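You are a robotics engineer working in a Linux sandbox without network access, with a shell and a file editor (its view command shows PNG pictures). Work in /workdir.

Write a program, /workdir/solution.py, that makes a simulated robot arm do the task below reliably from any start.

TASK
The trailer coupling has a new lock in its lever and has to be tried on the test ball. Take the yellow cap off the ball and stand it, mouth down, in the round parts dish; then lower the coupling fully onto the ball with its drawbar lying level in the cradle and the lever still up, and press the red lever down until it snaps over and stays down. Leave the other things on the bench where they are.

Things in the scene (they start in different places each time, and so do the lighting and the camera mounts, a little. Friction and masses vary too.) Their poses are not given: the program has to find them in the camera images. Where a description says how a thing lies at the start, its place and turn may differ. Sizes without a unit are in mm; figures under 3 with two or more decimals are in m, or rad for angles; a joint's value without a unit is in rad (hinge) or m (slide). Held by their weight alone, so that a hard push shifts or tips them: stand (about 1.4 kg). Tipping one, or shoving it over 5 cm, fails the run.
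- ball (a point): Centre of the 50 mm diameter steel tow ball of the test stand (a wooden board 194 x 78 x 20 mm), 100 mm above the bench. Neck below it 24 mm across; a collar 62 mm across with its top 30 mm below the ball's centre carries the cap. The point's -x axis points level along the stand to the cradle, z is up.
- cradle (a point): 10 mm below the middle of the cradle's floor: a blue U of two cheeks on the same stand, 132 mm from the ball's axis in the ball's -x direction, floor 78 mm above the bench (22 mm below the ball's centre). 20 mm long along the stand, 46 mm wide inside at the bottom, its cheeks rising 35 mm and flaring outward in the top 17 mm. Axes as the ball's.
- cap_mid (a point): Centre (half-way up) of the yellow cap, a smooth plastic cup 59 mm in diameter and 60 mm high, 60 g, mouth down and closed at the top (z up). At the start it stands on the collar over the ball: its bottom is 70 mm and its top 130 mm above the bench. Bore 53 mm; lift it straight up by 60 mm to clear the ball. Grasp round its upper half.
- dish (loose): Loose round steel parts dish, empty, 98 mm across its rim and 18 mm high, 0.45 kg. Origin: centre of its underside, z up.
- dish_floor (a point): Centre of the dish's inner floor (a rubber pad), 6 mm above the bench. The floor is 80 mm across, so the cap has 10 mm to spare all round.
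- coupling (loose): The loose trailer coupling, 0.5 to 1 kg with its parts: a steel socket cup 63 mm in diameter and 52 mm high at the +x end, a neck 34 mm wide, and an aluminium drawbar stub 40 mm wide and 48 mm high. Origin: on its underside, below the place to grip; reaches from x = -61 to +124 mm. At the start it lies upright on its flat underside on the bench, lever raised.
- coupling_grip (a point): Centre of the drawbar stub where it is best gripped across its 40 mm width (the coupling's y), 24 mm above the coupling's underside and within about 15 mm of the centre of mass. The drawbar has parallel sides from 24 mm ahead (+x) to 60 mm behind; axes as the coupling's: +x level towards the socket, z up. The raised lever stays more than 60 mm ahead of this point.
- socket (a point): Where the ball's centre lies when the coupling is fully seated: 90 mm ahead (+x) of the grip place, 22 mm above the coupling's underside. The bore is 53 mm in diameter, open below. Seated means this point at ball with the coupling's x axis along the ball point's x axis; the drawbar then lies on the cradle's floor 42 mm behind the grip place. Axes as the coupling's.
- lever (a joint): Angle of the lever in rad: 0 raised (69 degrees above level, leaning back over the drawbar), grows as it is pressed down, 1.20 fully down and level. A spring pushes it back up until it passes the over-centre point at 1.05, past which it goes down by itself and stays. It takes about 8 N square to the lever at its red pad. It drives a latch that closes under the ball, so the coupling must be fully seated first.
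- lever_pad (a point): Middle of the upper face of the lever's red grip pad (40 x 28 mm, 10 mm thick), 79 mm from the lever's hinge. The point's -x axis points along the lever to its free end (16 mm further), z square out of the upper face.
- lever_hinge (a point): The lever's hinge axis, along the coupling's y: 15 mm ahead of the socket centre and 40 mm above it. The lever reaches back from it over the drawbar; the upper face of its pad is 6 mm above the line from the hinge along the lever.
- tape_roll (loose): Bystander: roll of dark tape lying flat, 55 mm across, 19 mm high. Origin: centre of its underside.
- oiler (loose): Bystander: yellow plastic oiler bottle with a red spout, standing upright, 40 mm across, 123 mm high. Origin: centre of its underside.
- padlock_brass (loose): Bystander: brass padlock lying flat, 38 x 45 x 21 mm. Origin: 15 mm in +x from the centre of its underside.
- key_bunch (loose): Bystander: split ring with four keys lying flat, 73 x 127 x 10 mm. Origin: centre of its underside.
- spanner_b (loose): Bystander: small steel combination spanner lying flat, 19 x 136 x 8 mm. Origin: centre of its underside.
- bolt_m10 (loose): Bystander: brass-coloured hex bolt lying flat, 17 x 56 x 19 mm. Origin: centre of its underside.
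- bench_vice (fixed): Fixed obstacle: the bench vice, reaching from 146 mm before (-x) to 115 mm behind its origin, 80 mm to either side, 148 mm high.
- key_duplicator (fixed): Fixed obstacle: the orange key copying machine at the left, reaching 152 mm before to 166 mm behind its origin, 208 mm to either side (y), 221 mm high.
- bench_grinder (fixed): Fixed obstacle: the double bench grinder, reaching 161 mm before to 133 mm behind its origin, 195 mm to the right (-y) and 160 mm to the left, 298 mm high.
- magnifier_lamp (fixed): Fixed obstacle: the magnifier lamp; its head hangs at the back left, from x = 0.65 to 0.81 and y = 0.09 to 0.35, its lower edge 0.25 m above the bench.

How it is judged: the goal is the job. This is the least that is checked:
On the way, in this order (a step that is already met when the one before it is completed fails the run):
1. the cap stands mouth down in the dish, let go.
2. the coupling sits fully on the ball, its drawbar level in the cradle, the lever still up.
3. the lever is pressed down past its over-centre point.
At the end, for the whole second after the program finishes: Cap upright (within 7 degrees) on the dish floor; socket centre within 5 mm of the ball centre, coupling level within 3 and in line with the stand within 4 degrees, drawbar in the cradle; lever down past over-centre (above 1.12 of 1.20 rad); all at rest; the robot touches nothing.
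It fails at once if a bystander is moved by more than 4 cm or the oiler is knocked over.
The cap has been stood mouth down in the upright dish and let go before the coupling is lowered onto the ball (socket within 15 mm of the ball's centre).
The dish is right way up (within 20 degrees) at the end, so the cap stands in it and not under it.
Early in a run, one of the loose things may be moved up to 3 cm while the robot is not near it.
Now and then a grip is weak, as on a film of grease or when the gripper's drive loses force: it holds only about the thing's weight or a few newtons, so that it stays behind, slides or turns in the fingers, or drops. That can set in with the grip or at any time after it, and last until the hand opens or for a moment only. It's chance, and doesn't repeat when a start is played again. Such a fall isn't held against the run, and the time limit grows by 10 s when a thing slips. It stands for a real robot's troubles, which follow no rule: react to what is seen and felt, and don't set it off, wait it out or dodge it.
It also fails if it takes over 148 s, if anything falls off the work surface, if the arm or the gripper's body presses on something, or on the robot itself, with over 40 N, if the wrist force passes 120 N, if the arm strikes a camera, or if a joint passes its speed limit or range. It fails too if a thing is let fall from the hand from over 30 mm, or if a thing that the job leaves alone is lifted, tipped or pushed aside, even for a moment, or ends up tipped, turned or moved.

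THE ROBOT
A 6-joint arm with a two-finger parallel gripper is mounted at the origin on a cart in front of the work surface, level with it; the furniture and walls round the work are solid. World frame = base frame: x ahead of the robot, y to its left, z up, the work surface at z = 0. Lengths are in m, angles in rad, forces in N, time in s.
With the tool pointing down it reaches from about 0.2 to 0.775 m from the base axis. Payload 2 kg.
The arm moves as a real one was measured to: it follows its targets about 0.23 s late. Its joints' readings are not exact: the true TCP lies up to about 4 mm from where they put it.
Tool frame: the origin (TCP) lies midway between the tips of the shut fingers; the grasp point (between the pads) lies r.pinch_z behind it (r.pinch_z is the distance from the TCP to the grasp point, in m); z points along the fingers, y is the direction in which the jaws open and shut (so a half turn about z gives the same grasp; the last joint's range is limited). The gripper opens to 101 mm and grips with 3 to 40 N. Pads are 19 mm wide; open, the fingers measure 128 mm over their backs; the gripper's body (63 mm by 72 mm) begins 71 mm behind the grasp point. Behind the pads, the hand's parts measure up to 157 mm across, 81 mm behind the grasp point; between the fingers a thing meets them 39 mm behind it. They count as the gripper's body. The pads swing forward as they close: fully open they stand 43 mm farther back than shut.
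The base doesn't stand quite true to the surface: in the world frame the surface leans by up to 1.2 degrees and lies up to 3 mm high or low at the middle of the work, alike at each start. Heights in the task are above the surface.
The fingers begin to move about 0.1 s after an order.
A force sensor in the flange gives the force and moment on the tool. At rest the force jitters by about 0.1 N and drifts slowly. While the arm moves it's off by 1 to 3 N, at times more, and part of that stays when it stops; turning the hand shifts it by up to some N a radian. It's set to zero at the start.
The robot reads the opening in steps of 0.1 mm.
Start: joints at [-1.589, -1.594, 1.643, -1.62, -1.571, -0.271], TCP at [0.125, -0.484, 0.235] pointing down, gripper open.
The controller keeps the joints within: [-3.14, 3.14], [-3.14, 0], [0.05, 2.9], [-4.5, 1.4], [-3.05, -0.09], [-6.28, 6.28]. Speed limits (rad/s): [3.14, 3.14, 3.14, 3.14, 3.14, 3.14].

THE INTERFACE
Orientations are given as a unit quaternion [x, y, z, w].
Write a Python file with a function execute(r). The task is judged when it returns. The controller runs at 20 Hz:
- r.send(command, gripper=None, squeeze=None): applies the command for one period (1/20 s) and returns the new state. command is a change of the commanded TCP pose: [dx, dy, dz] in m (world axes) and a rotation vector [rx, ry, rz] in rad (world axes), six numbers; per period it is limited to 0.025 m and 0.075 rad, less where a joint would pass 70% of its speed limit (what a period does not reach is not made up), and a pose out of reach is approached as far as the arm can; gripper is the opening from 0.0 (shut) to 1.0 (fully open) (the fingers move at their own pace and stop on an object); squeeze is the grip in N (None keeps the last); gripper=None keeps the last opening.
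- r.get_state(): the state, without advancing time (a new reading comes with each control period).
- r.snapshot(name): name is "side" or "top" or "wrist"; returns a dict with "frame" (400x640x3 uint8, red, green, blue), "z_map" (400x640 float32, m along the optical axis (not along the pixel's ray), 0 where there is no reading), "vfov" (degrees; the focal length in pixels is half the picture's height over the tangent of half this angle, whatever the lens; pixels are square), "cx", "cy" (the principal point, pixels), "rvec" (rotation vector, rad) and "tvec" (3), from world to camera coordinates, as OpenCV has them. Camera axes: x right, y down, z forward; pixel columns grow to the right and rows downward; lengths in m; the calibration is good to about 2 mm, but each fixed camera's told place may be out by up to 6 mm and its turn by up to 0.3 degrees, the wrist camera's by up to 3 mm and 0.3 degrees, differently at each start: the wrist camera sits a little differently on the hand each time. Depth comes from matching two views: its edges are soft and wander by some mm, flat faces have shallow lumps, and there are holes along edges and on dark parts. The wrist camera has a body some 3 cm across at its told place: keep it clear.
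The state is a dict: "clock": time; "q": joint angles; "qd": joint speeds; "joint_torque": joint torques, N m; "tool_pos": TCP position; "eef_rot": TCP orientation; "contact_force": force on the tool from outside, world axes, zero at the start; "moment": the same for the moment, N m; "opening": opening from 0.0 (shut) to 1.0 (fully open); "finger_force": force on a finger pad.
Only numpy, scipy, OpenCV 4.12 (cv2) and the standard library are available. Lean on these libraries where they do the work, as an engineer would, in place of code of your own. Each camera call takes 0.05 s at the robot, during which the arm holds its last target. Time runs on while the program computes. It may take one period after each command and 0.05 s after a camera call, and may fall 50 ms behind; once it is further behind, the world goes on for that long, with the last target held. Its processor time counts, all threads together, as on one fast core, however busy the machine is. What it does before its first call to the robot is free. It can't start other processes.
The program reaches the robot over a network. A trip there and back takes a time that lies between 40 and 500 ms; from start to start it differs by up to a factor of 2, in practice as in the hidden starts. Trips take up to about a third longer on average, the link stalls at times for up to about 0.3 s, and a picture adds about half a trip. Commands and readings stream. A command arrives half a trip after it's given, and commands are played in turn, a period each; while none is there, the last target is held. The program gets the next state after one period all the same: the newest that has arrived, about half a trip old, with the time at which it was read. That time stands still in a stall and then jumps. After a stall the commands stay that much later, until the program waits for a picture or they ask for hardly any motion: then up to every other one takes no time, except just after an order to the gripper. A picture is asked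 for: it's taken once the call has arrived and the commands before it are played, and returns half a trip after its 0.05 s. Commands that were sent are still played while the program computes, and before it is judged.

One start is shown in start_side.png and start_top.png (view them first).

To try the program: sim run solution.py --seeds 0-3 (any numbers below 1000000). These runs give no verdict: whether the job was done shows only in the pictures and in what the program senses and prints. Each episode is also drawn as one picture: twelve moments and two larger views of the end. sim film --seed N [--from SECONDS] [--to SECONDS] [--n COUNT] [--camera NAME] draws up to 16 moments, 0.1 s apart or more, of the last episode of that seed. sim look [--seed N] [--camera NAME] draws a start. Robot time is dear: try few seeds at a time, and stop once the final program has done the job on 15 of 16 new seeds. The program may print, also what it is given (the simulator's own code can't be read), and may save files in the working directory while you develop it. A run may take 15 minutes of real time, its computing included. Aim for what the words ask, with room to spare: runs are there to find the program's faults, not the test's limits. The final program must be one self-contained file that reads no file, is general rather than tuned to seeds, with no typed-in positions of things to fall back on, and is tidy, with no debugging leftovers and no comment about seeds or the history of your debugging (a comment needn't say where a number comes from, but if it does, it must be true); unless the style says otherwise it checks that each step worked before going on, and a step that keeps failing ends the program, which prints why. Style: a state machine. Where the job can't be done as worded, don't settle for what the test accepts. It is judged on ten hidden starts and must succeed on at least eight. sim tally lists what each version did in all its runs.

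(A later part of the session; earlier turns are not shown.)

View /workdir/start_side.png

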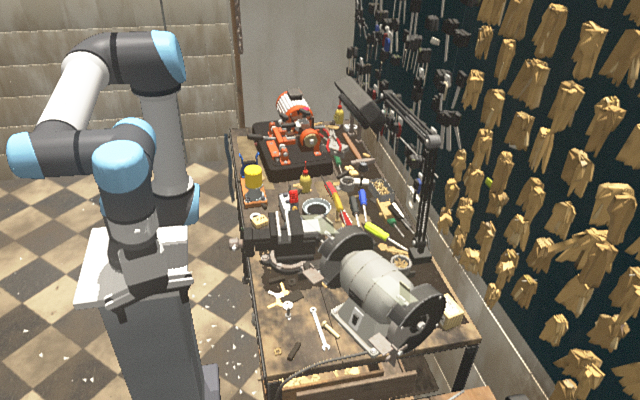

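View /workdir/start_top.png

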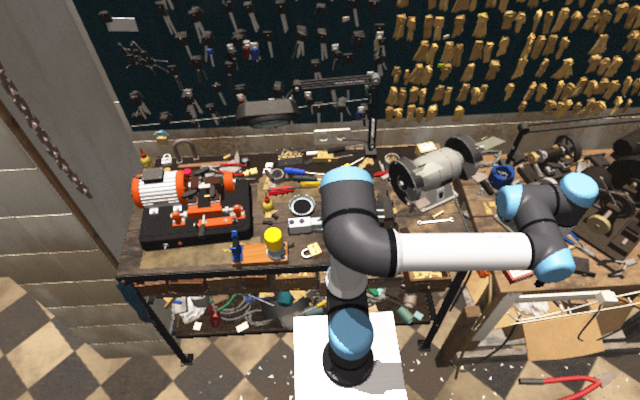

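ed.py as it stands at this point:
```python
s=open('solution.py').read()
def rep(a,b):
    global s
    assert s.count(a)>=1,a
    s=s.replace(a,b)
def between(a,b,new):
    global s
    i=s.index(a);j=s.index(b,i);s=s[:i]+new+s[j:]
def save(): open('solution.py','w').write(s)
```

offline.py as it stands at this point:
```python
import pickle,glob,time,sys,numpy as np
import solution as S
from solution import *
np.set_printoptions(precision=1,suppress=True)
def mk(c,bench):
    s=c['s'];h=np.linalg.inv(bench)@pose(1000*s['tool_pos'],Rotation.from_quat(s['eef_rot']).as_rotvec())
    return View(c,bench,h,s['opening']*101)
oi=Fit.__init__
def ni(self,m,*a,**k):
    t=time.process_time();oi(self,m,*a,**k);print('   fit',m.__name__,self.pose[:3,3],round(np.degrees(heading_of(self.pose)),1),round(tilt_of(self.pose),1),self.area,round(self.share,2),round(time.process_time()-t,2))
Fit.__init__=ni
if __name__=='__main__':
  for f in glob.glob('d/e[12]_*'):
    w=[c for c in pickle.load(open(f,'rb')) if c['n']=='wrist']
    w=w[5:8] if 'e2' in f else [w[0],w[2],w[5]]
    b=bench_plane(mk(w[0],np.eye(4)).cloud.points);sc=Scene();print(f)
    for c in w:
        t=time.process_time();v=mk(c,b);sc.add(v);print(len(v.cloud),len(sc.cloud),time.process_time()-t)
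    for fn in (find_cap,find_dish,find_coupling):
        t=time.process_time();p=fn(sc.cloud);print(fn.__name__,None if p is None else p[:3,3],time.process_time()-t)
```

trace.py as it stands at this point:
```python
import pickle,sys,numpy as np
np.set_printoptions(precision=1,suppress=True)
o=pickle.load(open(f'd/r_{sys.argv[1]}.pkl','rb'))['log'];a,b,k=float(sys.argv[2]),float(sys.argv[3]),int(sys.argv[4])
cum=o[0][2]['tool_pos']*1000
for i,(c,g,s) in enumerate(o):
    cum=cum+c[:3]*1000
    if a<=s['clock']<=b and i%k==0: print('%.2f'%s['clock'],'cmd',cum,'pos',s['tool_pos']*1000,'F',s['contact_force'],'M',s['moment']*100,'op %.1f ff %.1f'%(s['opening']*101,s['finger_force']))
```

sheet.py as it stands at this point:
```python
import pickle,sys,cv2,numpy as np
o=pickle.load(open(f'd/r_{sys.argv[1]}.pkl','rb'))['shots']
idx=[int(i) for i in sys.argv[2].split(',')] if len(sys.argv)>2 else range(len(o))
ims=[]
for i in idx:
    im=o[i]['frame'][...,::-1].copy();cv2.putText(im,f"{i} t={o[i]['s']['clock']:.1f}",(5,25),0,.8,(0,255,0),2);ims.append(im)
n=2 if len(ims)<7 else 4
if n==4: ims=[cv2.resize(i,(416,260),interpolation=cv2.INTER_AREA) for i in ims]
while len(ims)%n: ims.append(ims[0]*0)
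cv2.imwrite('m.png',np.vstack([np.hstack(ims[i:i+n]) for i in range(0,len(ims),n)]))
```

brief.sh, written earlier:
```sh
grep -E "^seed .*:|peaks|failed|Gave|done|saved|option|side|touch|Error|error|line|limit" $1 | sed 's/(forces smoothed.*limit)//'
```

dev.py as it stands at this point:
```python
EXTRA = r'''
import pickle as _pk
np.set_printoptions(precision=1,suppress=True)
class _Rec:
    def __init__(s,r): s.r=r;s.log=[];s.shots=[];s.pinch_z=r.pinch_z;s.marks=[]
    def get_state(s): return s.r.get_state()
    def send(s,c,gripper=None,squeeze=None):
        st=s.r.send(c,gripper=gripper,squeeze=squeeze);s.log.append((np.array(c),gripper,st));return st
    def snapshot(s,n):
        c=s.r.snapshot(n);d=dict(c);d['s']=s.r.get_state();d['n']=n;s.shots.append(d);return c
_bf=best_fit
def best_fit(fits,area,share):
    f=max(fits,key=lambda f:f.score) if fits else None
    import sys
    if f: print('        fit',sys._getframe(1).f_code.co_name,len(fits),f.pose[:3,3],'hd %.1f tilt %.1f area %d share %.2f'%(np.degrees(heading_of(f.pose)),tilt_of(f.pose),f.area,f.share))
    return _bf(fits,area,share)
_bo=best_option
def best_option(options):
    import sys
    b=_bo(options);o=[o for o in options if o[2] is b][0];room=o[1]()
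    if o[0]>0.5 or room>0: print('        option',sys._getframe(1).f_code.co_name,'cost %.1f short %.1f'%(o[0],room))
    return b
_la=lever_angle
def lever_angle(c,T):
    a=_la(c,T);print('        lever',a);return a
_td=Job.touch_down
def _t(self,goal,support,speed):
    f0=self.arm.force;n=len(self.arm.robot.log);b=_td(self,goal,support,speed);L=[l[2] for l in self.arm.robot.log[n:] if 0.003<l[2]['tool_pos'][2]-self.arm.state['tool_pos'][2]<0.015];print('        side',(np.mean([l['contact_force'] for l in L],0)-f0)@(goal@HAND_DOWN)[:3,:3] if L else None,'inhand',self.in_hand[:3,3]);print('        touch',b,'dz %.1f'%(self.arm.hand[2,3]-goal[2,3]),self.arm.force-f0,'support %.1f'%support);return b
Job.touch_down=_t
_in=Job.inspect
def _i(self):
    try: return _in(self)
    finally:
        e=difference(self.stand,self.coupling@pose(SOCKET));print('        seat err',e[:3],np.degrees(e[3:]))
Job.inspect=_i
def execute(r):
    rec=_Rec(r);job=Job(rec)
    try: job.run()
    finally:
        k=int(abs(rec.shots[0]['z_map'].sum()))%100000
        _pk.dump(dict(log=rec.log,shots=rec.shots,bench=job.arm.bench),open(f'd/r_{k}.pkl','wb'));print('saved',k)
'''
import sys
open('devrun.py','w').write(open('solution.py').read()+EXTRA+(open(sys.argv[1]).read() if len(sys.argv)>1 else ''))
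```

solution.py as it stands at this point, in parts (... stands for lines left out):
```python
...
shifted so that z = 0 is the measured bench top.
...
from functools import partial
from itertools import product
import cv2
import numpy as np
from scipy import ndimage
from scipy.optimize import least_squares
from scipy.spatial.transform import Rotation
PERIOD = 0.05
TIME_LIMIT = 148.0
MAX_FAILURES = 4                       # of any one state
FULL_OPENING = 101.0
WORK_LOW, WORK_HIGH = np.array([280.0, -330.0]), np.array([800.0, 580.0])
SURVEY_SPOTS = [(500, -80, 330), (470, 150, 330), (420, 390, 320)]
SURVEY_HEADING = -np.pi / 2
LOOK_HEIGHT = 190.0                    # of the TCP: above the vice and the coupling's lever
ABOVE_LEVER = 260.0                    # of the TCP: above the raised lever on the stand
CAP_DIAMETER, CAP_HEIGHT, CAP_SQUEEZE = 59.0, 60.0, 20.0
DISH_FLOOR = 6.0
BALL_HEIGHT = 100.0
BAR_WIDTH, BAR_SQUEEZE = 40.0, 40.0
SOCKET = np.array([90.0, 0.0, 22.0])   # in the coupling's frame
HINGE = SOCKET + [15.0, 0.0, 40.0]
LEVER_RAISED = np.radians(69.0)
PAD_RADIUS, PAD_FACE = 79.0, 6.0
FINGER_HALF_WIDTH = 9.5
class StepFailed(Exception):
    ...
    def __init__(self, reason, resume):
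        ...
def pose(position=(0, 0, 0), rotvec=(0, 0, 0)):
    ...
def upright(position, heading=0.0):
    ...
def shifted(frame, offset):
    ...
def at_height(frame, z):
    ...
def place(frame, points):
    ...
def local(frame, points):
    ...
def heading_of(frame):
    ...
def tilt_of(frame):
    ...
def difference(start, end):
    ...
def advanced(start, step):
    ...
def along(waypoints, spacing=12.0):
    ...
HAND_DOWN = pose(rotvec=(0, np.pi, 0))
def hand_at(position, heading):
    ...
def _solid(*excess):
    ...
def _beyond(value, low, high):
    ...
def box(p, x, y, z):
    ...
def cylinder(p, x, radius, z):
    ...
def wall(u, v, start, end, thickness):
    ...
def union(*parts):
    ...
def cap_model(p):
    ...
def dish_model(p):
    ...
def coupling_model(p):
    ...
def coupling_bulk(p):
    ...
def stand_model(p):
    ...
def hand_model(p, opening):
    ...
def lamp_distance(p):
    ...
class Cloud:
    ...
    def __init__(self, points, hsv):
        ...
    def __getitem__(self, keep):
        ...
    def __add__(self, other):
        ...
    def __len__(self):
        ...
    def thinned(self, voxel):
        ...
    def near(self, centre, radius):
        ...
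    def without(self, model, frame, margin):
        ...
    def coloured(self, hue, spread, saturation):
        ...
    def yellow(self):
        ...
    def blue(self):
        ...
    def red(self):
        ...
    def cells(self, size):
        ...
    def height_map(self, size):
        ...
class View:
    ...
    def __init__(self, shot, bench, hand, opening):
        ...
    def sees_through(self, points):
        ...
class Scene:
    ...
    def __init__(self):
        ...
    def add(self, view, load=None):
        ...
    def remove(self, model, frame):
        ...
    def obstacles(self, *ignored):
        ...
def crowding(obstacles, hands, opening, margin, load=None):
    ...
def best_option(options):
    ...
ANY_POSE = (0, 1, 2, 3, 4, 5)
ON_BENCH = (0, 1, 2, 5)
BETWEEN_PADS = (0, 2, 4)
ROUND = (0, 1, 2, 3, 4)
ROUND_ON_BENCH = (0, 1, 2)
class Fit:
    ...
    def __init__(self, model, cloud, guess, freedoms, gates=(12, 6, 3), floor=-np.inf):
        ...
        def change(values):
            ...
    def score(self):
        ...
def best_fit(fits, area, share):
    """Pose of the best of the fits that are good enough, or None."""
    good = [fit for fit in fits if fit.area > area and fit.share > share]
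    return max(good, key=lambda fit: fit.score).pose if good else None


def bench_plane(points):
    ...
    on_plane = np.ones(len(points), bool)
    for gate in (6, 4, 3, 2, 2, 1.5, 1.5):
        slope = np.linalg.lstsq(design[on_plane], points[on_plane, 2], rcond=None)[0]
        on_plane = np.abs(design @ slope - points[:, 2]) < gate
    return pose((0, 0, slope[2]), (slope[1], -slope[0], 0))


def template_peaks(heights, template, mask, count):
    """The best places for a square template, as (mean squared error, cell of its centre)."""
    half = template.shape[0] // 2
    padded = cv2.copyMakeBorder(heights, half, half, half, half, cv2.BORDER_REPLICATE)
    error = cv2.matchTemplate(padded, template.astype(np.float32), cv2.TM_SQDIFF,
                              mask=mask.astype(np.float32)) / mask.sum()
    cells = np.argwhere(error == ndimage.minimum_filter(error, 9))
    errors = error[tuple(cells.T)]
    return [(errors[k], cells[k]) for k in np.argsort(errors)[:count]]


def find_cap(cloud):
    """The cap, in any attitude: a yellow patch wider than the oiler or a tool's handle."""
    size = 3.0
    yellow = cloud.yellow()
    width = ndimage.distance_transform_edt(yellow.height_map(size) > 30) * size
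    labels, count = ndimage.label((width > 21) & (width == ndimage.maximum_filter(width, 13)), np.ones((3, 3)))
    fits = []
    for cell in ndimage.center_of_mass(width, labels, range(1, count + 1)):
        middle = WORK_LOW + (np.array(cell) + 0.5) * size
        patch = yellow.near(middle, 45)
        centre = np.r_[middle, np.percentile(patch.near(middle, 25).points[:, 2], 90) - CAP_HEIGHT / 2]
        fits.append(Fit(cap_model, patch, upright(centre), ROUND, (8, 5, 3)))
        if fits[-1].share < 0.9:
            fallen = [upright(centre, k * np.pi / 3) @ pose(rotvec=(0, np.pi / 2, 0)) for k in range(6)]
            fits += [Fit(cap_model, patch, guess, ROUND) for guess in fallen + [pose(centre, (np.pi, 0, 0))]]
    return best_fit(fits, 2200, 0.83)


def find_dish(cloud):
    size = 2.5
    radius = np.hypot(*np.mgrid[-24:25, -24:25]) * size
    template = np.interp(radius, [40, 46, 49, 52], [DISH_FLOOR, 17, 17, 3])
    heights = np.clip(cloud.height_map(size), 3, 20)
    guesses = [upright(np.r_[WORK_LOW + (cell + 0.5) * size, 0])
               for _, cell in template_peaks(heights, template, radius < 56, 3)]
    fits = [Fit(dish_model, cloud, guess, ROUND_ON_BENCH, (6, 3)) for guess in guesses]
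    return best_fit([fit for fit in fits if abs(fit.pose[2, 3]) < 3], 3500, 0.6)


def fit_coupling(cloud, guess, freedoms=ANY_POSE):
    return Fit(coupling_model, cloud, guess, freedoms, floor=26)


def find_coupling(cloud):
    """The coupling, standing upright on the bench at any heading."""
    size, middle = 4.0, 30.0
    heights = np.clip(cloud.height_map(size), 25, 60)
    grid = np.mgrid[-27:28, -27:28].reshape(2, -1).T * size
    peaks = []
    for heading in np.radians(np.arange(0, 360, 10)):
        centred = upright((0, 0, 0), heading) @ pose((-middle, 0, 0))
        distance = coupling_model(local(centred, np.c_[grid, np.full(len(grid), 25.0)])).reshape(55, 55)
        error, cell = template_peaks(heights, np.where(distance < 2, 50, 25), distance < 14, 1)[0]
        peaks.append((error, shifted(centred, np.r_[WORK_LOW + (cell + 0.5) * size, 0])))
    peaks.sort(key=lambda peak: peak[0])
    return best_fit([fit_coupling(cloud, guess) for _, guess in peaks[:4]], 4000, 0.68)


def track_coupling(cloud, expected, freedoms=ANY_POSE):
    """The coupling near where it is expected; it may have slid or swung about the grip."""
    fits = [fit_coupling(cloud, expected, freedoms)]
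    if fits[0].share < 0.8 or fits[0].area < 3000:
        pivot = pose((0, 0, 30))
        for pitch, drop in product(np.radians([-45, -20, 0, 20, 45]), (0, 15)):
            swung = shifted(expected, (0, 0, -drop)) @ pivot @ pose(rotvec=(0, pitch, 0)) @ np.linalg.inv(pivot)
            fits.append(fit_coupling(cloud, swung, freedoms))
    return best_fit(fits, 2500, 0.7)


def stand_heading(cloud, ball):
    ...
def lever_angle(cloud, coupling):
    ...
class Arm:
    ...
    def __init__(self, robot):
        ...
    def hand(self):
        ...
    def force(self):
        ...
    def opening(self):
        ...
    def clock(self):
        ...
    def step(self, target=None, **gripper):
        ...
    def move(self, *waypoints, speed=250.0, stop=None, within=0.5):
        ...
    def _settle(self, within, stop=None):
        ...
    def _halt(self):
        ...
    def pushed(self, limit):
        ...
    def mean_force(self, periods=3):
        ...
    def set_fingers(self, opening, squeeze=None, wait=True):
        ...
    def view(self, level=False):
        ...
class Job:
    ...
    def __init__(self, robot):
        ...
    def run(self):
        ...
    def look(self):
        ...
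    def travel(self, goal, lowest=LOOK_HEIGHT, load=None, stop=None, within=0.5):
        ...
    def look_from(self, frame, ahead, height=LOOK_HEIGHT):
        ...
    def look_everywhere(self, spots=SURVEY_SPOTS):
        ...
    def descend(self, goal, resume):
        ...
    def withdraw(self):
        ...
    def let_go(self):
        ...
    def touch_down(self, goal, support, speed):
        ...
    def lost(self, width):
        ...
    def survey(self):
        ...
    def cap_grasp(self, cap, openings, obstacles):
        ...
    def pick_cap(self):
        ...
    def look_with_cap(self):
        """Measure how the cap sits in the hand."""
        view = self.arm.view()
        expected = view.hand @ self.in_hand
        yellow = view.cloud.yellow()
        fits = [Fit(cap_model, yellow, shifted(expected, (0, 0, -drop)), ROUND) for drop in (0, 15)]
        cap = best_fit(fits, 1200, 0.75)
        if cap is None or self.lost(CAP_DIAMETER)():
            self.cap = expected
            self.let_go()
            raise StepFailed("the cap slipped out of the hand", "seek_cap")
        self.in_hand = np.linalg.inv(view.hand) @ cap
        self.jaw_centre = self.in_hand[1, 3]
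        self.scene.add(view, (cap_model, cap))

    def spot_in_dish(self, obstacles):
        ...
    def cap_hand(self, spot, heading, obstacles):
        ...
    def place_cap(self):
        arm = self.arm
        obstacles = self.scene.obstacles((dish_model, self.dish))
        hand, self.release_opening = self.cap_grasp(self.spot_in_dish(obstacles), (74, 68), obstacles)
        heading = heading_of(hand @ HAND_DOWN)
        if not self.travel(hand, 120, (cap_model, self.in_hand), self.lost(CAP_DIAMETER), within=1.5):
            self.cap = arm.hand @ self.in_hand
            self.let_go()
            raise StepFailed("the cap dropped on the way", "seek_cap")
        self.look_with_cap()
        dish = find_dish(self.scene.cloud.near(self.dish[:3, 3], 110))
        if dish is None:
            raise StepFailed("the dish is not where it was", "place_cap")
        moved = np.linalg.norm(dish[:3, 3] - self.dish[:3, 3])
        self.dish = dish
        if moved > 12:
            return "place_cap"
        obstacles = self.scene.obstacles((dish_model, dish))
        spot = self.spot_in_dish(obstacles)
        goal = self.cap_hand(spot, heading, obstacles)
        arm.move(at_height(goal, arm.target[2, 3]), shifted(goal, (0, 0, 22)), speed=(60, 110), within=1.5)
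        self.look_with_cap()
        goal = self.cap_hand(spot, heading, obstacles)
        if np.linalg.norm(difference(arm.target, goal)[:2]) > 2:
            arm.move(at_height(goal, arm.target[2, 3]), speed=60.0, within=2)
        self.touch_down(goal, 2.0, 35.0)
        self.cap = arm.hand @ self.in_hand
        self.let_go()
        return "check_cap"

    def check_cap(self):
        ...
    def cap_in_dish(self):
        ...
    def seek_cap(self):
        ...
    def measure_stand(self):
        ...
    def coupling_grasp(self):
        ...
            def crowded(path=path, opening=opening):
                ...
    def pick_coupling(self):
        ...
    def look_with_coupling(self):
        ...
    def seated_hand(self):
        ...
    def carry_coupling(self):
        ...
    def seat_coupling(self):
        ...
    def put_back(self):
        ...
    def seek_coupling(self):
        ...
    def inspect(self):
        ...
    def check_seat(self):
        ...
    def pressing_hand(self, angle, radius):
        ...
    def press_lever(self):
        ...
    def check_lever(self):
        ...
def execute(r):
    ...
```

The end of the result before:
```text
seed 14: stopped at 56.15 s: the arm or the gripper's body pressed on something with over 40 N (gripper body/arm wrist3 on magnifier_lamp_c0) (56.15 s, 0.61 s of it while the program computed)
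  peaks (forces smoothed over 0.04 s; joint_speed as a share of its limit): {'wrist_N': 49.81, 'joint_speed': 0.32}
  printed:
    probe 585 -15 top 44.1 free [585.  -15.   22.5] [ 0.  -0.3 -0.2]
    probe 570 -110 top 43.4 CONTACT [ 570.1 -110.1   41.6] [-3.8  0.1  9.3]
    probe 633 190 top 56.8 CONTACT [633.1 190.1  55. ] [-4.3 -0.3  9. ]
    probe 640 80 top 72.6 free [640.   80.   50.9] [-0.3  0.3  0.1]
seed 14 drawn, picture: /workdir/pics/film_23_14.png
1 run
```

```bash
cd /workdir; python3 - <<'E'
from ed import *
between("def find_dish(","def fit_coupling",'''def find_dish(cloud):
    """The dish, by its rim and floor; tools that reach over it may hide much of both."""
    size = 2.5
    low = cloud[(cloud.points[:, 2] > 3) & (cloud.points[:, 2] < 21)]
    heights = low.height_map(size)
    radius = np.hypot(*np.mgrid[-22:23, -22:23]) * size

    def covered(cells, region):
        return cv2.filter2D(cells.astype(np.float32), -1, region / region.sum(), borderType=cv2.BORDER_CONSTANT)

    rim = covered(heights > 10, (radius > 43) & (radius < 49)) - covered(heights > 10, radius < 38)
    score = rim.clip(0) * covered((heights > 0) & (heights < 9), radius < 40)
    best, most = None, 0.3
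    for cell in peaks(score, 3):
        fit = Fit(dish_model, low, upright(np.r_[WORK_LOW + (cell + 0.5) * size, 0]), ROUND_ON_BENCH, (5, 3))
        p = local(fit.pose, low.points)
        p = p[(p[:, 2] > 10) & (np.abs(dish_model(p)) < 2)]
        rim_seen = np.mean(np.histogram(np.arctan2(p[:, 1], p[:, 0]), 24, (-np.pi, np.pi))[0] > 3)
        if fit.area > 1500 and abs(fit.pose[2, 3]) < 3.5 and rim_seen * fit.share > most:
            best, most = fit.pose, rim_seen * fit.share
    return best


''')
between("def template_peaks","def find_cap",'''def peaks(score, count):
    """Cells of the highest local maxima of a map."""
    cells = np.argwhere(score == ndimage.maximum_filter(score, 9))
    return cells[np.argsort(-score[tuple(cells.T)])[:count]]


''')
between("    heights = np.clip(cloud.height_map(size), 25, 60)","def track_coupling",'''    heights = np.pad(np.clip(cloud.height_map(size), 25, 60), 27, "edge")
    grid = np.mgrid[-27:28, -27:28].reshape(2, -1).T * size
    matches = []
    for heading in np.radians(np.arange(0, 360, 10)):
        centred = upright((0, 0, 0), heading) @ pose((-middle, 0, 0))
        distance = coupling_model(local(centred, np.c_[grid, np.full(len(grid), 25.0)])).reshape(55, 55)
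        template, mask = np.float32(np.where(distance < 2, 50, 25)), np.float32(distance < 14)
        error, _, (col, row), _ = cv2.minMaxLoc(cv2.matchTemplate(heights, template, cv2.TM_SQDIFF, mask=mask))
        matches.append((error / mask.sum(), shifted(centred, (*(WORK_LOW + np.add((row, col), 0.5) * size), 0))))
    matches.sort(key=lambda match: match[0])
    return best_fit([fit_coupling(cloud, guess) for _, guess in matches[:4]], 4000, 0.68)


''')
rep('''        self.scene.add(view, (cap_model, cap))
''','''        self.scene.add(view, (cap_model, cap))
        return view.distant
''')
rep("Measure how the cap sits in the hand.","Measure how the cap sits in the hand; returns what else is in the picture.")
rep('''        self.look_with_cap()
        dish = find_dish(self.scene.cloud.near(self.dish[:3, 3], 110))
        if dish is None:
''','''        dish = find_dish(self.look_with_cap().near(self.dish[:3, 3], 110))
        if dish is None:
            dish = find_dish(self.scene.cloud.near(self.dish[:3, 3], 110))
        if dish is None:
''')
rep("self.travel(hand, 120, (cap","self.travel(hand, 160, (cap")
save()
E
cat > t3.py <<'E'
import offline
from offline import *
Fit.__init__=offline.oi
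src=open('solution.py').read();i=src.index('def find_dish');j=src.index('def fit_coupling')
exec(src[i:j].replace("        if fit.area >","        print('  (%d,%d,%.1f) a%d s%.2f r%.2f'%(*fit.pose[:3,3],fit.area,fit.share,rim_seen),end='')\n        if fit.area >"))
for f in sorted(glob.glob('d/r_*')):
    D=pickle.load(open(f,'rb'));b=D['bench'];w=D['shots'];sc=Scene()
    for i in (0,1,2): sc.add(mk(w[i],b))
    print(f,end='');T=find_dish(sc.cloud);print(' ->',None if T is None else T[:3,3],find_coupling(sc.cloud)[:3,3])
    if T is not None:
        print('     near',end='');T=find_dish(mk(w[4],b).distant.near(T[:3,3],110));print(' ->',None if T is None else T[:3,3])
E
python3 t3.py
```

```text
d/r_33323.pkl  (597,8,-0.3) a6093 s0.76 r0.58  (612,18,-0.5) a6219 s0.76 r0.50  (754,-79,-0.3) a2592 s0.53 r0.42 -> [597.4   8.6  -0.3] [478.6 113.    0. ]
     near  (656,-93,4.4) a513 s0.80 r0.17  (606,-27,3.7) a315 s0.69 r0.08  (577,-77,3.5) a315 s0.78 r0.08 -> None
d/r_33578.pkl  (598,160,0.2) a11025 s0.93 r1.00  (450,293,3.5) a2232 s0.64 r0.29  (751,-167,4.7) a4779 s0.61 r0.46 -> [598.8 161.    0.2] [483.9 190.4   0. ]
     near  (596,161,-0.2) a9315 s0.99 r0.71  (572,190,-0.1) a5292 s0.69 r0.25  (548,149,-0.1) a3960 s0.68 r0.25 -> [596.3 161.6  -0.2]
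d/r_34442.pkl  (577,130,0.5) a10458 s0.92 r1.00  (736,-115,-0.3) a3852 s0.50 r0.54  (743,-170,4.6) a4302 s0.61 r0.42 -> [577.8 130.8   0.5] [489.8 101.2   0.2]
     near  (577,132,0.1) a12771 s0.99 r1.00  (602,161,0.1) a5436 s0.68 r0.29  (547,165,0.4) a3897 s0.67 r0.21 -> [577.2 132.2   0.1]
d/r_34474.pkl  (586,107,0.2) a10593 s0.94 r0.88  (569,111,0.2) a7002 s0.71 r0.29  (618,111,-0.2) a5292 s0.69 r0.33 -> [586.2 107.9   0.2] [384.8 343.2   0.8]
     near  (585,88,0.0) a8019 s1.00 r0.67  (563,98,-0.1) a5463 s0.69 r0.42  (621,110,-0.0) a1692 s0.61 r0.17 -> [585.9  88.4   0. ]
d/r_34562.pkl  (581,142,1.1) a11502 s0.92 r1.00  (449,257,-2.4) a2340 s0.65 r0.12  (452,293,-2.3) a2358 s0.63 r0.08 -> [581.4 142.5   1.1] [479.7 106.8   0.9]
     near  (582,142,-0.3) a9342 s0.99 r0.75  (575,190,-0.3) a4167 s0.63 r0.29  (556,88,0.0) a2349 s0.62 r0.25 -> [582.2 142.1  -0.3]
d/r_34933.pkl  (676,-146,-0.7) a9873 s0.90 r0.96  (435,278,-2.5) a2178 s0.60 r0.29  (737,-164,4.3) a5247 s0.61 r0.33 -> [ 676.2 -146.3   -0.7] [383.7 278.4   1. ]
     near  (659,-155,-1.5) a5724 s0.99 r0.67  (674,-105,-0.6) a2556 s0.56 r0.25  (648,-131,-1.6) a3474 s0.67 r0.25 -> [ 659.6 -155.3   -1.5]
d/r_35620.pkl  (602,106,0.1) a10998 s0.87 r1.00  (733,-113,-0.7) a3492 s0.53 r0.54  (562,92,0.2) a4122 s0.58 r0.29 -> [602.  106.9   0.1] [389.6 268.4   0.7]
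     near  (604,106,-1.0) a6687 s0.99 r0.67  (557,109,-0.6) a3366 s0.55 r0.38  (602,167,-0.1) a1854 s0.55 r0.25 -> [604. 107.  -1.]
d/r_35712.pkl  (576,114,-0.2) a11151 s0.93 r1.00  (558,109,0.0) a6588 s0.68 r0.29  (741,-162,3.7) a4536 s0.60 r0.42 -> [576.  114.9  -0.2] [370.5 289.    0.1]
     near  (579,113,-0.9) a7389 s0.99 r0.71  (561,122,-1.1) a5310 s0.73 r0.33  (615,114,-0.5) a2115 s0.62 r0.04 -> [579.3 113.2  -0.9]
d/r_35980.pkl  (666,-143,-0.7) a10170 s0.91 r0.96  (446,298,-2.4) a1584 s0.48 r0.17  (644,-119,-0.6) a4770 s0.65 r0.17 -> [ 666.2 -143.1   -0.7] [563.5 171.3   0.2]
     near  (657,-162,-1.4) a6066 s0.97 r0.67  (644,-132,-1.5) a3600 s0.71 r0.21  (672,-104,0.0) a2169 s0.54 r0.29 -> [ 658.  -162.    -1.4]
d/r_36009.pkl  (679,-127,-0.7) a8757 s0.84 r0.67  (666,-107,-0.7) a6462 s0.72 r0.38  (738,-161,0.3) a4095 s0.56 r0.58 -> [ 679.7 -127.3   -0.7] [537.2 175.4  -0.8]
     near  (666,-107,-1.4) a9702 s0.91 r0.96  (642,-94,-1.5) a4338 s0.61 r0.21  (640,-137,-1.3) a3852 s0.62 r0.29 -> [ 666.3 -107.4   -1.4]
d/r_36273.pkl  (587,107,-0.4) a11160 s0.96 r1.00  (735,-108,-0.4) a3033 s0.50 r0.46  (621,113,-0.5) a4968 s0.67 r0.29 -> [587.4 107.5  -0.4] [473.8 101.8  -0.7]
     near  (585,108,-1.2) a7713 s0.99 r0.71  (621,115,-1.2) a2484 s0.71 r0.12  (618,152,-0.9) a1989 s0.65 r0.21 -> [585.5 108.3  -1.2]
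d/r_37056.pkl  (582,-16,-0.0) a5589 s0.87 r0.83  (749,-132,-0.5) a2997 s0.51 r0.46  (758,-85,-0.5) a2529 s0.49 r0.42 -> [582.7 -16.1  -0. ] [358.1 341.6  -0.1]
     near  (582,-14,-0.2) a4014 s0.92 r0.75  (530,-7,4.1) a1467 s0.56 r0.29  (647,-15,0.9) a1935 s0.61 r0.25 -> [582.3 -14.6  -0.2]
d/r_37470.pkl  (677,-128,-0.6) a9954 s0.87 r1.00  (648,-104,-0.4) a4185 s0.63 r0.25  (675,-97,-0.4) a5076 s0.62 r0.29 -> [ 677.8 -128.9   -0.6] [381.  414.1   0.8]
     near  (678,-128,-2.3) a5346 s0.87 r0.67  (653,-113,-2.1) a2790 s0.62 r0.21  (735,-112,3.8) a3708 s0.60 r0.38 -> [ 678.4 -128.4   -2.3]
d/r_38476.pkl  (600,-19,-0.2) a5418 s0.78 r0.50  (447,287,-2.4) a2322 s0.68 r0.25  (749,-131,-0.7) a3123 s0.53 r0.42 -> [600.3 -19.1  -0.2] [379.3 282.6   1. ]
     near  (599,-19,-0.0) a5328 s0.92 r0.50  (652,-17,-0.1) a3780 s0.67 r0.38  (636,-1,-0.5) a3330 s0.68 r0.21 -> [599.9 -19.5  -0. ]
```

```bash
cd /workdir; python3 - <<'E'
from ed import *
rep('''        if fit.area > 1500 and abs(fit.pose[2, 3]) < 3.5 and rim_seen * fit.share > most:
            best, most = fit.pose, rim_seen * fit.share''','''        if fit.area > 2000 and fit.share > 0.66 and abs(fit.pose[2, 3]) < 3.5 and rim_seen * fit.share > most:
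            best, most = fit.pose, rim_seen * fit.share''')
save()
s=open('dev.py').read()
s=s.replace("_la=lever_angle","_fd=find_dish\ndef find_dish(c):\n    T=_fd(c);print('        dish',None if T is None else T[:3,3]);return T\n_la=lever_angle")
open('dev.py','w').write(s)
E
sed -i 's/failed|/failed|dish |find_cap|/' brief.sh
python3 dev.py; sim run devrun.py --seeds 11,12,14 > o.txt; sh brief.sh o.txt
```

```text
seed 11: ran (69.74 s, 2.09 s of it while the program computed)
  peaks : {'wrist_N': 11.81, 'joint_speed': 0.31}
            fit find_cap 1 [463.7  90.3 100.5] hd 0.0 tilt 0.6 area 6300 share 0.96
            dish [599.9 -19.   -0. ]
            fit find_cap 1 [463.7  89.9 100.6] hd -0.0 tilt 0.2 area 3753 share 0.98
            option spot_in_dish cost 2.0 short 35.1
            option cap_grasp cost 4.5 short 23.2
            dish [595.7 -20.   -1.4]
            option spot_in_dish cost 2.0 short 39.4
            option cap_hand cost 0.0 short 8.6
            option cap_hand cost 0.1 short 9.2
            side [ 0.3 -0.3 -0.4] inhand [  0.7   1.7 -13.3]
            touch True dz -0.8 [-2.   0.5  7.2] support 2.0
            fit find_cap 1 [601.2 -21.1  34.6] hd -0.0 tilt 0.6 area 4077 share 0.99
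            option carry_coupling cost 2.1 short 0.0
            option travel cost 1.0 short 0.0
            side [-0.5  0.7  0.2] inhand [ 1.4  1.7 14.2]
            touch True dz -0.5 [-2.4 -2.   7.6] support 4.5
      68.2 s  done: cap in the dish, coupling seated, lever down
    saved 38476
seed 12: ran (84.83 s, 3.13 s of it while the program computed)
  peaks : {'wrist_N': 10.92, 'joint_speed': 0.35}
            fit find_cap 1 [373.8 213.9 100.3] hd -0.0 tilt 0.5 area 6381 share 0.95
            dish [597.3   8.3  -0.2]
            fit find_cap 1 [375.8 211.9 101. ] hd -0.0 tilt 0.5 area 4554 share 0.99
            option spot_in_dish cost 2.0 short 32.1
            option cap_grasp cost 4.5 short 22.7
            option travel cost 0.0 short 3.4
            dish [620.2  17.3  -0.8]
            option spot_in_dish cost 2.0 short 23.8
            option cap_grasp cost 4.5 short 17.5
            option travel cost 0.0 short 47.4
            dish [616.6  16.7  -0.8]
            option spot_in_dish cost 2.0 short 22.0
            option cap_hand cost 0.0 short 6.2
            option cap_hand cost 0.0 short 5.9
            side [ 0.4  0.3 -0.3] inhand [  0.7   0.4 -13.2]
            touch True dz -0.7 [-1.4  1.   7.5] support 2.0
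            fit find_cap 8 [620.5  11.5  37.3] hd -0.2 tilt 6.8 area 4788 share 0.90
      33.9 s  check_cap failed: the cap does not stand on the dish's floor
            option travel cost 0.0 short 18.1
            fit find_cap 8 [626.3  17.   37.6] hd -0.1 tilt 6.2 area 4149 share 0.81
      37.2 s  pick_cap failed: the cap is not where it was
            fit find_cap 8 [620.   13.9  37.8] hd -0.0 tilt 0.4 area 6849 share 0.88
            dish [616.7  17.2  -0.5]
            option travel cost 1.0 short 0.0
            side [-0.5  0.9  0. ] inhand [ 1.3  0.4 14.1]
            touch True dz -0.5 [-2.1 -1.9  6.3] support 4.6
      83.2 s  done: cap in the dish, coupling seated, lever down
    saved 33323
seed 14: ran (89.95 s, 2.36 s of it while the program computed)
  peaks : {'wrist_N': 56.59, 'joint_speed': 0.23}
            fit find_cap 1 [471.2  68.8 100.1] hd -0.0 tilt 0.4 area 6336 share 0.98
            dish [582.8 -16.3  -0.1]
            fit find_cap 1 [472.7  67.7 100.4] hd -0.0 tilt 0.4 area 4158 share 0.99
            option spot_in_dish cost 0.0 short 42.6
            option cap_grasp cost 0.0 short 24.5
            dish [582.6 -15.5  -0.4]
            option spot_in_dish cost 1.0 short 41.8
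            option cap_hand cost 0.0 short 5.5
            option cap_hand cost 0.0 short 6.4
            side [ 0.1 -0.2  0.1] inhand [  0.6   1.4 -13.5]
            touch True dz -0.1 [-0.8 -0.4  3.5] support 2.0
            fit find_cap 1 [580.  -17.3  35.7] hd -0.0 tilt 1.3 area 5364 share 1.00
            option coupling_grasp cost 1.4 short 0.0
      42.9 s  pick_coupling failed: the coupling slipped as it was lifted
            option coupling_grasp cost 1.4 short 0.0
      54.3 s  pick_coupling failed: the coupling slipped as it was lifted
            option coupling_grasp cost 1.4 short 0.0
            option travel cost 1.0 short 0.0
            side [-1.1  2.   0.4] inhand [ 0.9  1.4 21.2]
            touch True dz -0.2 [-2.  -2.7 11.2] support 5.0
      88.3 s  done: cap in the dish, coupling seated, lever down
    saved 37056
seed 11 drawn, picture: /workdir/pics/film_26_11.png
seed 12 drawn, picture: /workdir/pics/film_26_12.png
seed 14 drawn, picture: /workdir/pics/film_26_14.png
```

```bash
cd /workdir; sed -n '/^seed 14: /,/saved/p' o.txt | sed -n '18,45p'; python3 trace.py 37056 37.5 54 5; python3 trace.py 33323 23 33 8; python3 sheet.py 33323 4,5,6,7,8,11
```

View /workdir/m.png

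```text
            option cap_hand cost 0.0 short 6.4
            side [ 0.1 -0.2  0.1] inhand [  0.6   1.4 -13.5]
            touch True dz -0.1 [-0.8 -0.4  3.5] support 2.0
      26.8 s  check_cap
            fit find_cap 1 [580.  -17.3  35.7] hd -0.0 tilt 1.3 area 5364 share 1.00
      27.3 s  measure_stand
            fit measure_stand 2 [472.8  65.4 100. ] hd -87.3 tilt 0.0 area 20124 share 0.88
      29.7 s  pick_coupling
            fit track_coupling 1 [358.2 340.8   0.6] hd -88.4 tilt 0.5 area 11511 share 0.93
            lever 0.09147379475071094
            option coupling_grasp cost 1.4 short 0.0
            fit track_coupling 1 [357.6 341.6  10.5] hd -88.4 tilt 0.7 area 7110 share 0.97
      42.9 s  pick_coupling failed: the coupling slipped as it was lifted
      42.9 s  pick_coupling
            fit track_coupling 1 [356.5 340.4   0.7] hd -88.0 tilt 0.9 area 11340 share 0.93
            lever 0.09716845013448783
            option coupling_grasp cost 1.4 short 0.0
            fit track_coupling 1 [356.3 341.1   0.1] hd -88.0 tilt 0.8 area 8829 share 0.98
      54.3 s  pick_coupling failed: the coupling slipped as it was lifted
      54.3 s  pick_coupling
            fit track_coupling 1 [355.1 340.7   0.7] hd -87.8 tilt 0.9 area 11421 share 0.93
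            lever 0.09705076922536482
            option coupling_grasp cost 1.4 short 0.0
            fit track_coupling 1 [354.5 341.3  13.7] hd -87.8 tilt 1.0 area 7497 share 0.98
      62.0 s  carry_coupling
            option travel cost 1.0 short 0.0
      66.5 s  seat_coupling
            fit track_coupling 1 [468.  155.4 152.6] hd -87.3 tilt 0.1 area 8415 share 0.99
37.67 cmd [356.6 340.8  33.3] pos [356.1 340.5  32.4] F [ 0.6  0.8 -7.8] M [ 7.4 -2.9 -0.1] op 38.8 ff 41.2
37.92 cmd [356.6 340.8  33.3] pos [356.1 340.5  32.7] F [ 0.6  0.5 -7.7] M [ 7.9 -1.9 -1.4] op 38.8 ff 41.2
38.80 cmd [356.6 340.8  29.5] pos [356.1 340.5  32.7] F [ 0.6  0.7 -8.1] M [ 6.4 -1.5 -1.7] op 38.8 ff 41.2
39.01 cmd [356.7 340.7  23.3] pos [356.1 340.5  32.7] F [ 0.5  0.7 -7.9] M [ 6.6 -2.5  0.1] op 38.8 ff 41.2
39.27 cmd [356.7 340.7  18.3] pos [356.1 340.5  30.3] F [ 0.6  0.5 -7.1] M [ 6.2 -0.5 -1.8] op 38.8 ff 41.2
39.53 cmd [356.7 340.7  18.3] pos [356.2 340.5  24.4] F [ 0.7  0.6 -6.9] M [ 5.8 -1.9 -0.5] op 38.8 ff 41.2
39.79 cmd [356.4 340.6  21.8] pos [357.9 341.3  21.5] F [-8.6 -6.5 44.9] M [-215.4  342.8    3.8] op 38.8 ff 46.9
40.01 cmd [356.4 340.6  21.8] pos [358.6 341.6  21.4] F [-10.6  -7.6  54.3] M [-265.   404.5    5. ] op 38.8 ff 48.0
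40.27 cmd [356.4 340.6  21.8] pos [357.9 341.4  21.9] F [2.6 2.8 9.3] M [ 55.7 -92.7   1.2] op 38.8 ff 43.1
40.53 cmd [356.4 340.6  21.8] pos [356.8 340.8  22. ] F [2.  1.8 2. ] M [ 26.  -50.6   0.7] op 38.8 ff 42.3
40.77 cmd [356.4 340.6  21.8] pos [356.7 340.7  22. ] F [2.1 1.4 1.2] M [ 23.  -46.    0.8] op 38.8 ff 42.2
41.04 cmd [356.4 340.6  21.8] pos [356.7 340.7  22. ] F [2.3 1.9 0.9] M [ 24.4 -51.4  -0.2] op 38.8 ff 42.2
41.28 cmd [356.4 340.6  21.8] pos [356.4 340.6  21.8] F [0.7 0.6 0.3] M [-0.8  0.8 -1.6] op 47.1 ff 0.0
41.52 cmd [356.3 340.6  32.6] pos [356.4 340.6  21.8] F [ 0.8  0.7 -0.4] M [ 0.1  0.7 -0.3] op 62.0 ff 0.0
41.79 cmd [355.8 340.8  84.3] pos [356.4 340.6  21.8] F [ 0.7  0.9 -0.3] M [-0.7 -0.3 -1. ] op 62.0 ff 0.0
42.05 cmd [355.1 341.  146.8] pos [356.2 340.5  28.4] F [ 0.6  0.5 -0.7] M [0.1 0.4 0. ] op 62.0 ff 0.0
42.28 cmd [354.7 341.2 184.9] pos [356.4 340.9  61.3] F [ 0.5  0.3 -1.6] M [-0.4 -0.9 -0.6] op 62.0 ff 0.0
42.54 cmd [354.7 341.2 187.7] pos [356.5 341.6 120.7] F [-0.2  1.2 -0. ] M [ 0.5 -0.3 -1. ] op 62.0 ff 0.0
42.79 cmd [354.7 341.2 187.7] pos [355.8 341.6 169.2] F [ 0.8 -0.  -1.7] M [-0.4  1.2 -0.3] op 62.0 ff 0.0
43.05 cmd [354.9 339.1 187.7] pos [354.9 341.3 185.3] F [-0.   0.7 -0.7] M [-0.8 -1.1 -0.6] op 62.0 ff 0.0
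43.29 cmd [356.5 321.4 187.8] pos [354.7 341.2 187.4] F [ 0.8  0.4 -0.5] M [ 0.  -0.1 -1. ] op 62.0 ff 0.0
43.54 cmd [356.9 316.5 187.8] pos [354.9 339.7 187.6] F [ 1.2  0.5 -0.1] M [ 4.7  0.1 -0.9] op 62.0 ff 0.0
43.80 cmd [356.9 316.5 187.8] pos [356.1 326.5 187.7] F [ 0.2  1.1 -0.1] M [-2.7  0.5 -1.6] op 62.0 ff 0.0
44.05 cmd [356.9 316.5 187.8] pos [356.8 318.  187.8] F [-0.   0.8 -0.2] M [-1.4  1.8 -1.4] op 62.0 ff 0.0
45.06 cmd [356.5 319.5 187.8] pos [356.9 316.5 187.8] F [ 0.4  1.2 -0.4] M [ 0.1  1.5 -1. ] op 62.0 ff 0.0
45.29 cmd [353.9 338.1 182.8] pos [356.9 316.5 187.8] F [ 0.5  1.4 -0. ] M [ 0.8 -0.  -1.8] op 62.0 ff 0.0
45.56 cmd [353.8 340.8 149.6] pos [356.6 319.  187.8] F [ 0.6  0.5 -0. ] M [-3.2  0.7  0.2] op 62.0 ff 0.0
45.80 cmd [354.2 340.6 112.1] pos [354.9 332.5 184.3] F [0.6 1.9 1.9] M [2.9 1.1 0.5] op 62.0 ff 0.0
46.04 cmd [354.6 340.5  74.6] pos [354.1 339.6 163.6] F [0.4 0.6 1.9] M [ 1.6 -0.2 -0.9] op 62.0 ff 0.0
46.31 cmd [354.8 340.4  50.6] pos [354.5 340.8 127.3] F [ 0.4  0.9 -0.1] M [-1.4 -0.4 -0.8] op 62.0 ff 0.0
46.54 cmd [355.  340.3  36.8] pos [354.8 340.8  92.8] F [0.4 0.6 0. ] M [ 1.1 -0.8 -0.5] op 62.0 ff 0.0
46.79 cmd [355.1 340.3  23.2] pos [354.9 340.5  61.8] F [ 0.8  0.2 -0.4] M [ 0.  -0.3 -2.3] op 62.0 ff 0.0
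47.01 cmd [355.1 340.3  18.4] pos [355.  340.4  46.1] F [ 0.6  0.5 -0.8] M [-0.8 -0.  -0.3] op 62.0 ff 0.0
47.31 cmd [355.1 340.3  18.4] pos [355.1 340.3  29. ] F [0.5 0.4 0.2] M [-0.6 -0.8 -0.5] op 62.0 ff 0.0
47.56 cmd [355.1 340.3  18.4] pos [355.1 340.3  20.3] F [0.7 0.6 0.2] M [-0.3  1.6  0.1] op 62.0 ff 0.0
47.80 cmd [355.1 340.3  18.4] pos [355.1 340.3  18.6] F [0.8 0.5 0.5] M [-0.9  0.4  0.5] op 62.0 ff 0.0
48.05 cmd [355.1 340.3  18.4] pos [355.1 340.3  18.4] F [0.8 0.6 0.4] M [-0.5  0.4 -1.3] op 62.0 ff 0.0
48.31 cmd [355.1 340.3  18.4] pos [355.1 340.3  18.4] F [ 0.6  0.6 -0.1] M [ 0.2 -0.9 -1.1] op 48.5 ff 0.0
48.55 cmd [355.1 340.3  18.4] pos [355.6 340.4  18.8] F [ 0.6 -0.1  6.9] M [-18.7   5.6   1.7] op 39.1 ff 36.6
48.80 cmd [355.1 340.3  18.4] pos [355.5 340.4  18.6] F [2.2 1.1 2.5] M [ 12.2 -47.7  -2.4] op 39.5 ff 21.6
49.06 cmd [355.1 340.3  25.9] pos [355.5 340.4  18.6] F [2.  1.  2.5] M [ 13.6 -47.1  -1.9] op 39.5 ff 21.6
49.31 cmd [355.  340.3  33.4] pos [355.5 340.4  18.6] F [2.5 1.  2.2] M [ 15.5 -51.8  -3. ] op 39.5 ff 21.6
49.55 cmd [355.  340.3  33.4] pos [355.1 340.2  23.5] F [ 1.8  0.4 -2.5] M [  1.5 -32.    0.1] op 39.5 ff 20.7
49.78 cmd [355.  340.3  33.4] pos [355.1 340.3  31.2] F [ 1.2  0.7 -2.5] M [  1.1 -28.9  -1.6] op 39.3 ff 20.6
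50.06 cmd [355.  340.3  33.4] pos [355.  340.3  33.1] F [ 1.8  0.7 -2.1] M [  3.2 -30.3  -0.5] op 39.1 ff 20.6
50.95 cmd [355.  340.3  27.1] pos [355.  340.3  33.3] F [ 1.5  0.6 -2.5] M [  7.  -32.5   0.8] op 39.1 ff 20.6
51.18 cmd [355.1 340.3  20.9] pos [355.1 340.3  33.1] F [ 1.2 -0.1  1.7] M [-20.7 -13.1  -1. ] op 39.1 ff 21.0
51.46 cmd [355.1 340.3  18.4] pos [355.2 340.4  28.6] F [0.5 0.4 2.3] M [ 0.2  3.7 -0.4] op 39.3 ff 22.1
51.72 cmd [355.1 340.3  18.4] pos [355.2 340.4  22.4] F [0.  1.  2.3] M [-0.4 12.5 -0.5] op 39.5 ff 21.6
51.97 cmd [355.1 340.3  18.4] pos [355.2 340.3  19. ] F [0.1 0.5 2.3] M [-1.9 17.4  1. ] op 39.5 ff 21.6
52.18 cmd [355.1 340.3  18.4] pos [355.2 340.3  18.6] F [-0.   0.8  2.4] M [-1.1 18.9 -1. ] op 39.5 ff 21.6
52.46 cmd [355.1 340.3  18.4] pos [355.2 340.3  18.5] F [-0.1  0.6  2.8] M [-2.9 20.7  0.5] op 39.5 ff 21.6
52.67 cmd [355.1 340.3  18.4] pos [355.1 340.3  18.4] F [0.4 0.5 0.3] M [-0.2 -0.2 -1.3] op 57.4 ff 0.0
52.95 cmd [355.  340.3  29.1] pos [355.1 340.3  18.4] F [0.3 0.6 0.1] M [-0.6  0.3  0.4] op 62.0 ff 0.0
53.22 cmd [354.5 340.5  80.9] pos [355.1 340.3  18.4] F [0.5 0.4 0.1] M [-0.1 -1.5  0.2] op 62.0 ff 0.0
53.44 cmd [353.9 340.7 143.3] pos [354.9 340.2  24.3] F [-0.1  0.5 -1.8] M [-0.4 -1.  -1.7] op 62.0 ff 0.0
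53.66 cmd [353.5 340.9 183.9] pos [355.1 340.6  54.1] F [ 0.4  1.6 -0.9] M [ 0.7 -2.2 -0.7] op 62.0 ff 0.0
53.97 cmd [353.4 340.9 187.7] pos [355.2 341.3 122.8] F [-0.1  2.1  0.8] M [-0.9 -1.  -1.3] op 62.0 ff 0.0
23.31 cmd [615.4  13.1 162.9] pos [614.3  12.8 162.8] F [0.7 1.9 0.5] M [-4.7  4.  -0.7] op 56.7 ff 21.0
23.75 cmd [615.4  13.1 162.9] pos [615.3  13.1 162.8] F [ 0.4  1.3 -0.4] M [-3.9  5.1 -0.7] op 56.7 ff 21.0
24.89 cmd [615.9  11.  127.7] pos [615.4  13.  162.8] F [ 0.6  1.6 -0.6] M [-3.6  4.4  1.7] op 56.7 ff 21.0
25.29 cmd [616.4  10.8  83.7] pos [615.9  11.3 141.6] F [ 1.1  0.6 -0.1] M [-6.3  4.4 -1. ] op 56.7 ff 21.0
25.68 cmd [616.8  10.6  46.9] pos [616.3  10.9 102.1] F [0.3 1.8 1.2] M [-7.5  3.7 -2.8] op 56.7 ff 21.0
26.09 cmd [616.8  10.6  46.9] pos [616.7  10.6  60.2] F [ 1.6  1.9 -1.2] M [-7.6  5.7  0.1] op 56.7 ff 21.0
27.07 cmd [616.8  10.6  46.9] pos [616.7  10.6  46.8] F [ 0.3  1.3 -0.1] M [-7.2  6.   1.1] op 56.7 ff 21.0
27.53 cmd [617.   10.5  34.6] pos [616.7  10.6  46.8] F [0.6 1.5 0.2] M [-7.3  5.3 -1.2] op 56.7 ff 21.0
27.93 cmd [617.1  10.4  25.6] pos [616.9  10.5  40.4] F [-0.2  0.7  0.3] M [-8.   5.6  0.1] op 56.7 ff 21.0
28.33 cmd [617.1  10.4  25.6] pos [617.   10.5  27.7] F [1.1 0.8 0.1] M [-6.   6.3  1.1] op 56.7 ff 21.0
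28.73 cmd [617.1  10.4  24.6] pos [617.   10.4  25.6] F [1.  1.2 0. ] M [-6.1  7.3  2.1] op 56.7 ff 21.0
29.13 cmd [617.1  10.4  24.6] pos [617.1  10.4  25.5] F [1.  1.5 0.4] M [-7.3  6.6  2.8] op 56.7 ff 21.0
29.52 cmd [617.1  10.4  23.6] pos [617.   10.4  24.6] F [0.4 1.3 0.1] M [-7.   6.7  0.3] op 56.7 ff 21.0
29.92 cmd [617.1  10.4  23.6] pos [617.2  10.4  24.3] F [0.  1.1 3.8] M [-3.9 23.7 -0.3] op 56.7 ff 21.3
30.33 cmd [617.1  10.4  23.6] pos [617.4  10.4  24.2] F [-1.   1.8  7.4] M [ 5.5 61.2  1.8] op 56.7 ff 21.6
30.73 cmd [617.1  10.4  23.6] pos [617.4  10.4  24.2] F [-1.   1.4  7.7] M [ 6.4 63.4  2. ] op 56.7 ff 21.6
31.14 cmd [617.1  10.4  23.6] pos [617.4  10.4  24.2] F [-1.3  1.6  7.7] M [ 5.3 64.6  0.9] op 56.7 ff 21.6
31.54 cmd [617.1  10.4  23.6] pos [617.4  10.4  24.2] F [-1.2  1.7  7.4] M [ 6.8 63.8  2.3] op 56.7 ff 21.6
31.91 cmd [617.   10.5  34.3] pos [617.1  10.4  23.6] F [0.7 1.5 0.7] M [-7.8  4.6  0.4] op 74.0 ff 0.0
32.31 cmd [616.   11.  123.6] pos [617.   10.4  24.5] F [0.6 1.3 0.1] M [-4.4  4.9  0.5] op 74.0 ff 0.0
32.58 cmd [615.3  11.4 191.9] pos [616.9  10.5  50.2] F [ 0.3  2.6 -0.7] M [-4.8  5.3  0.5] op 74.0 ff 0.0
```

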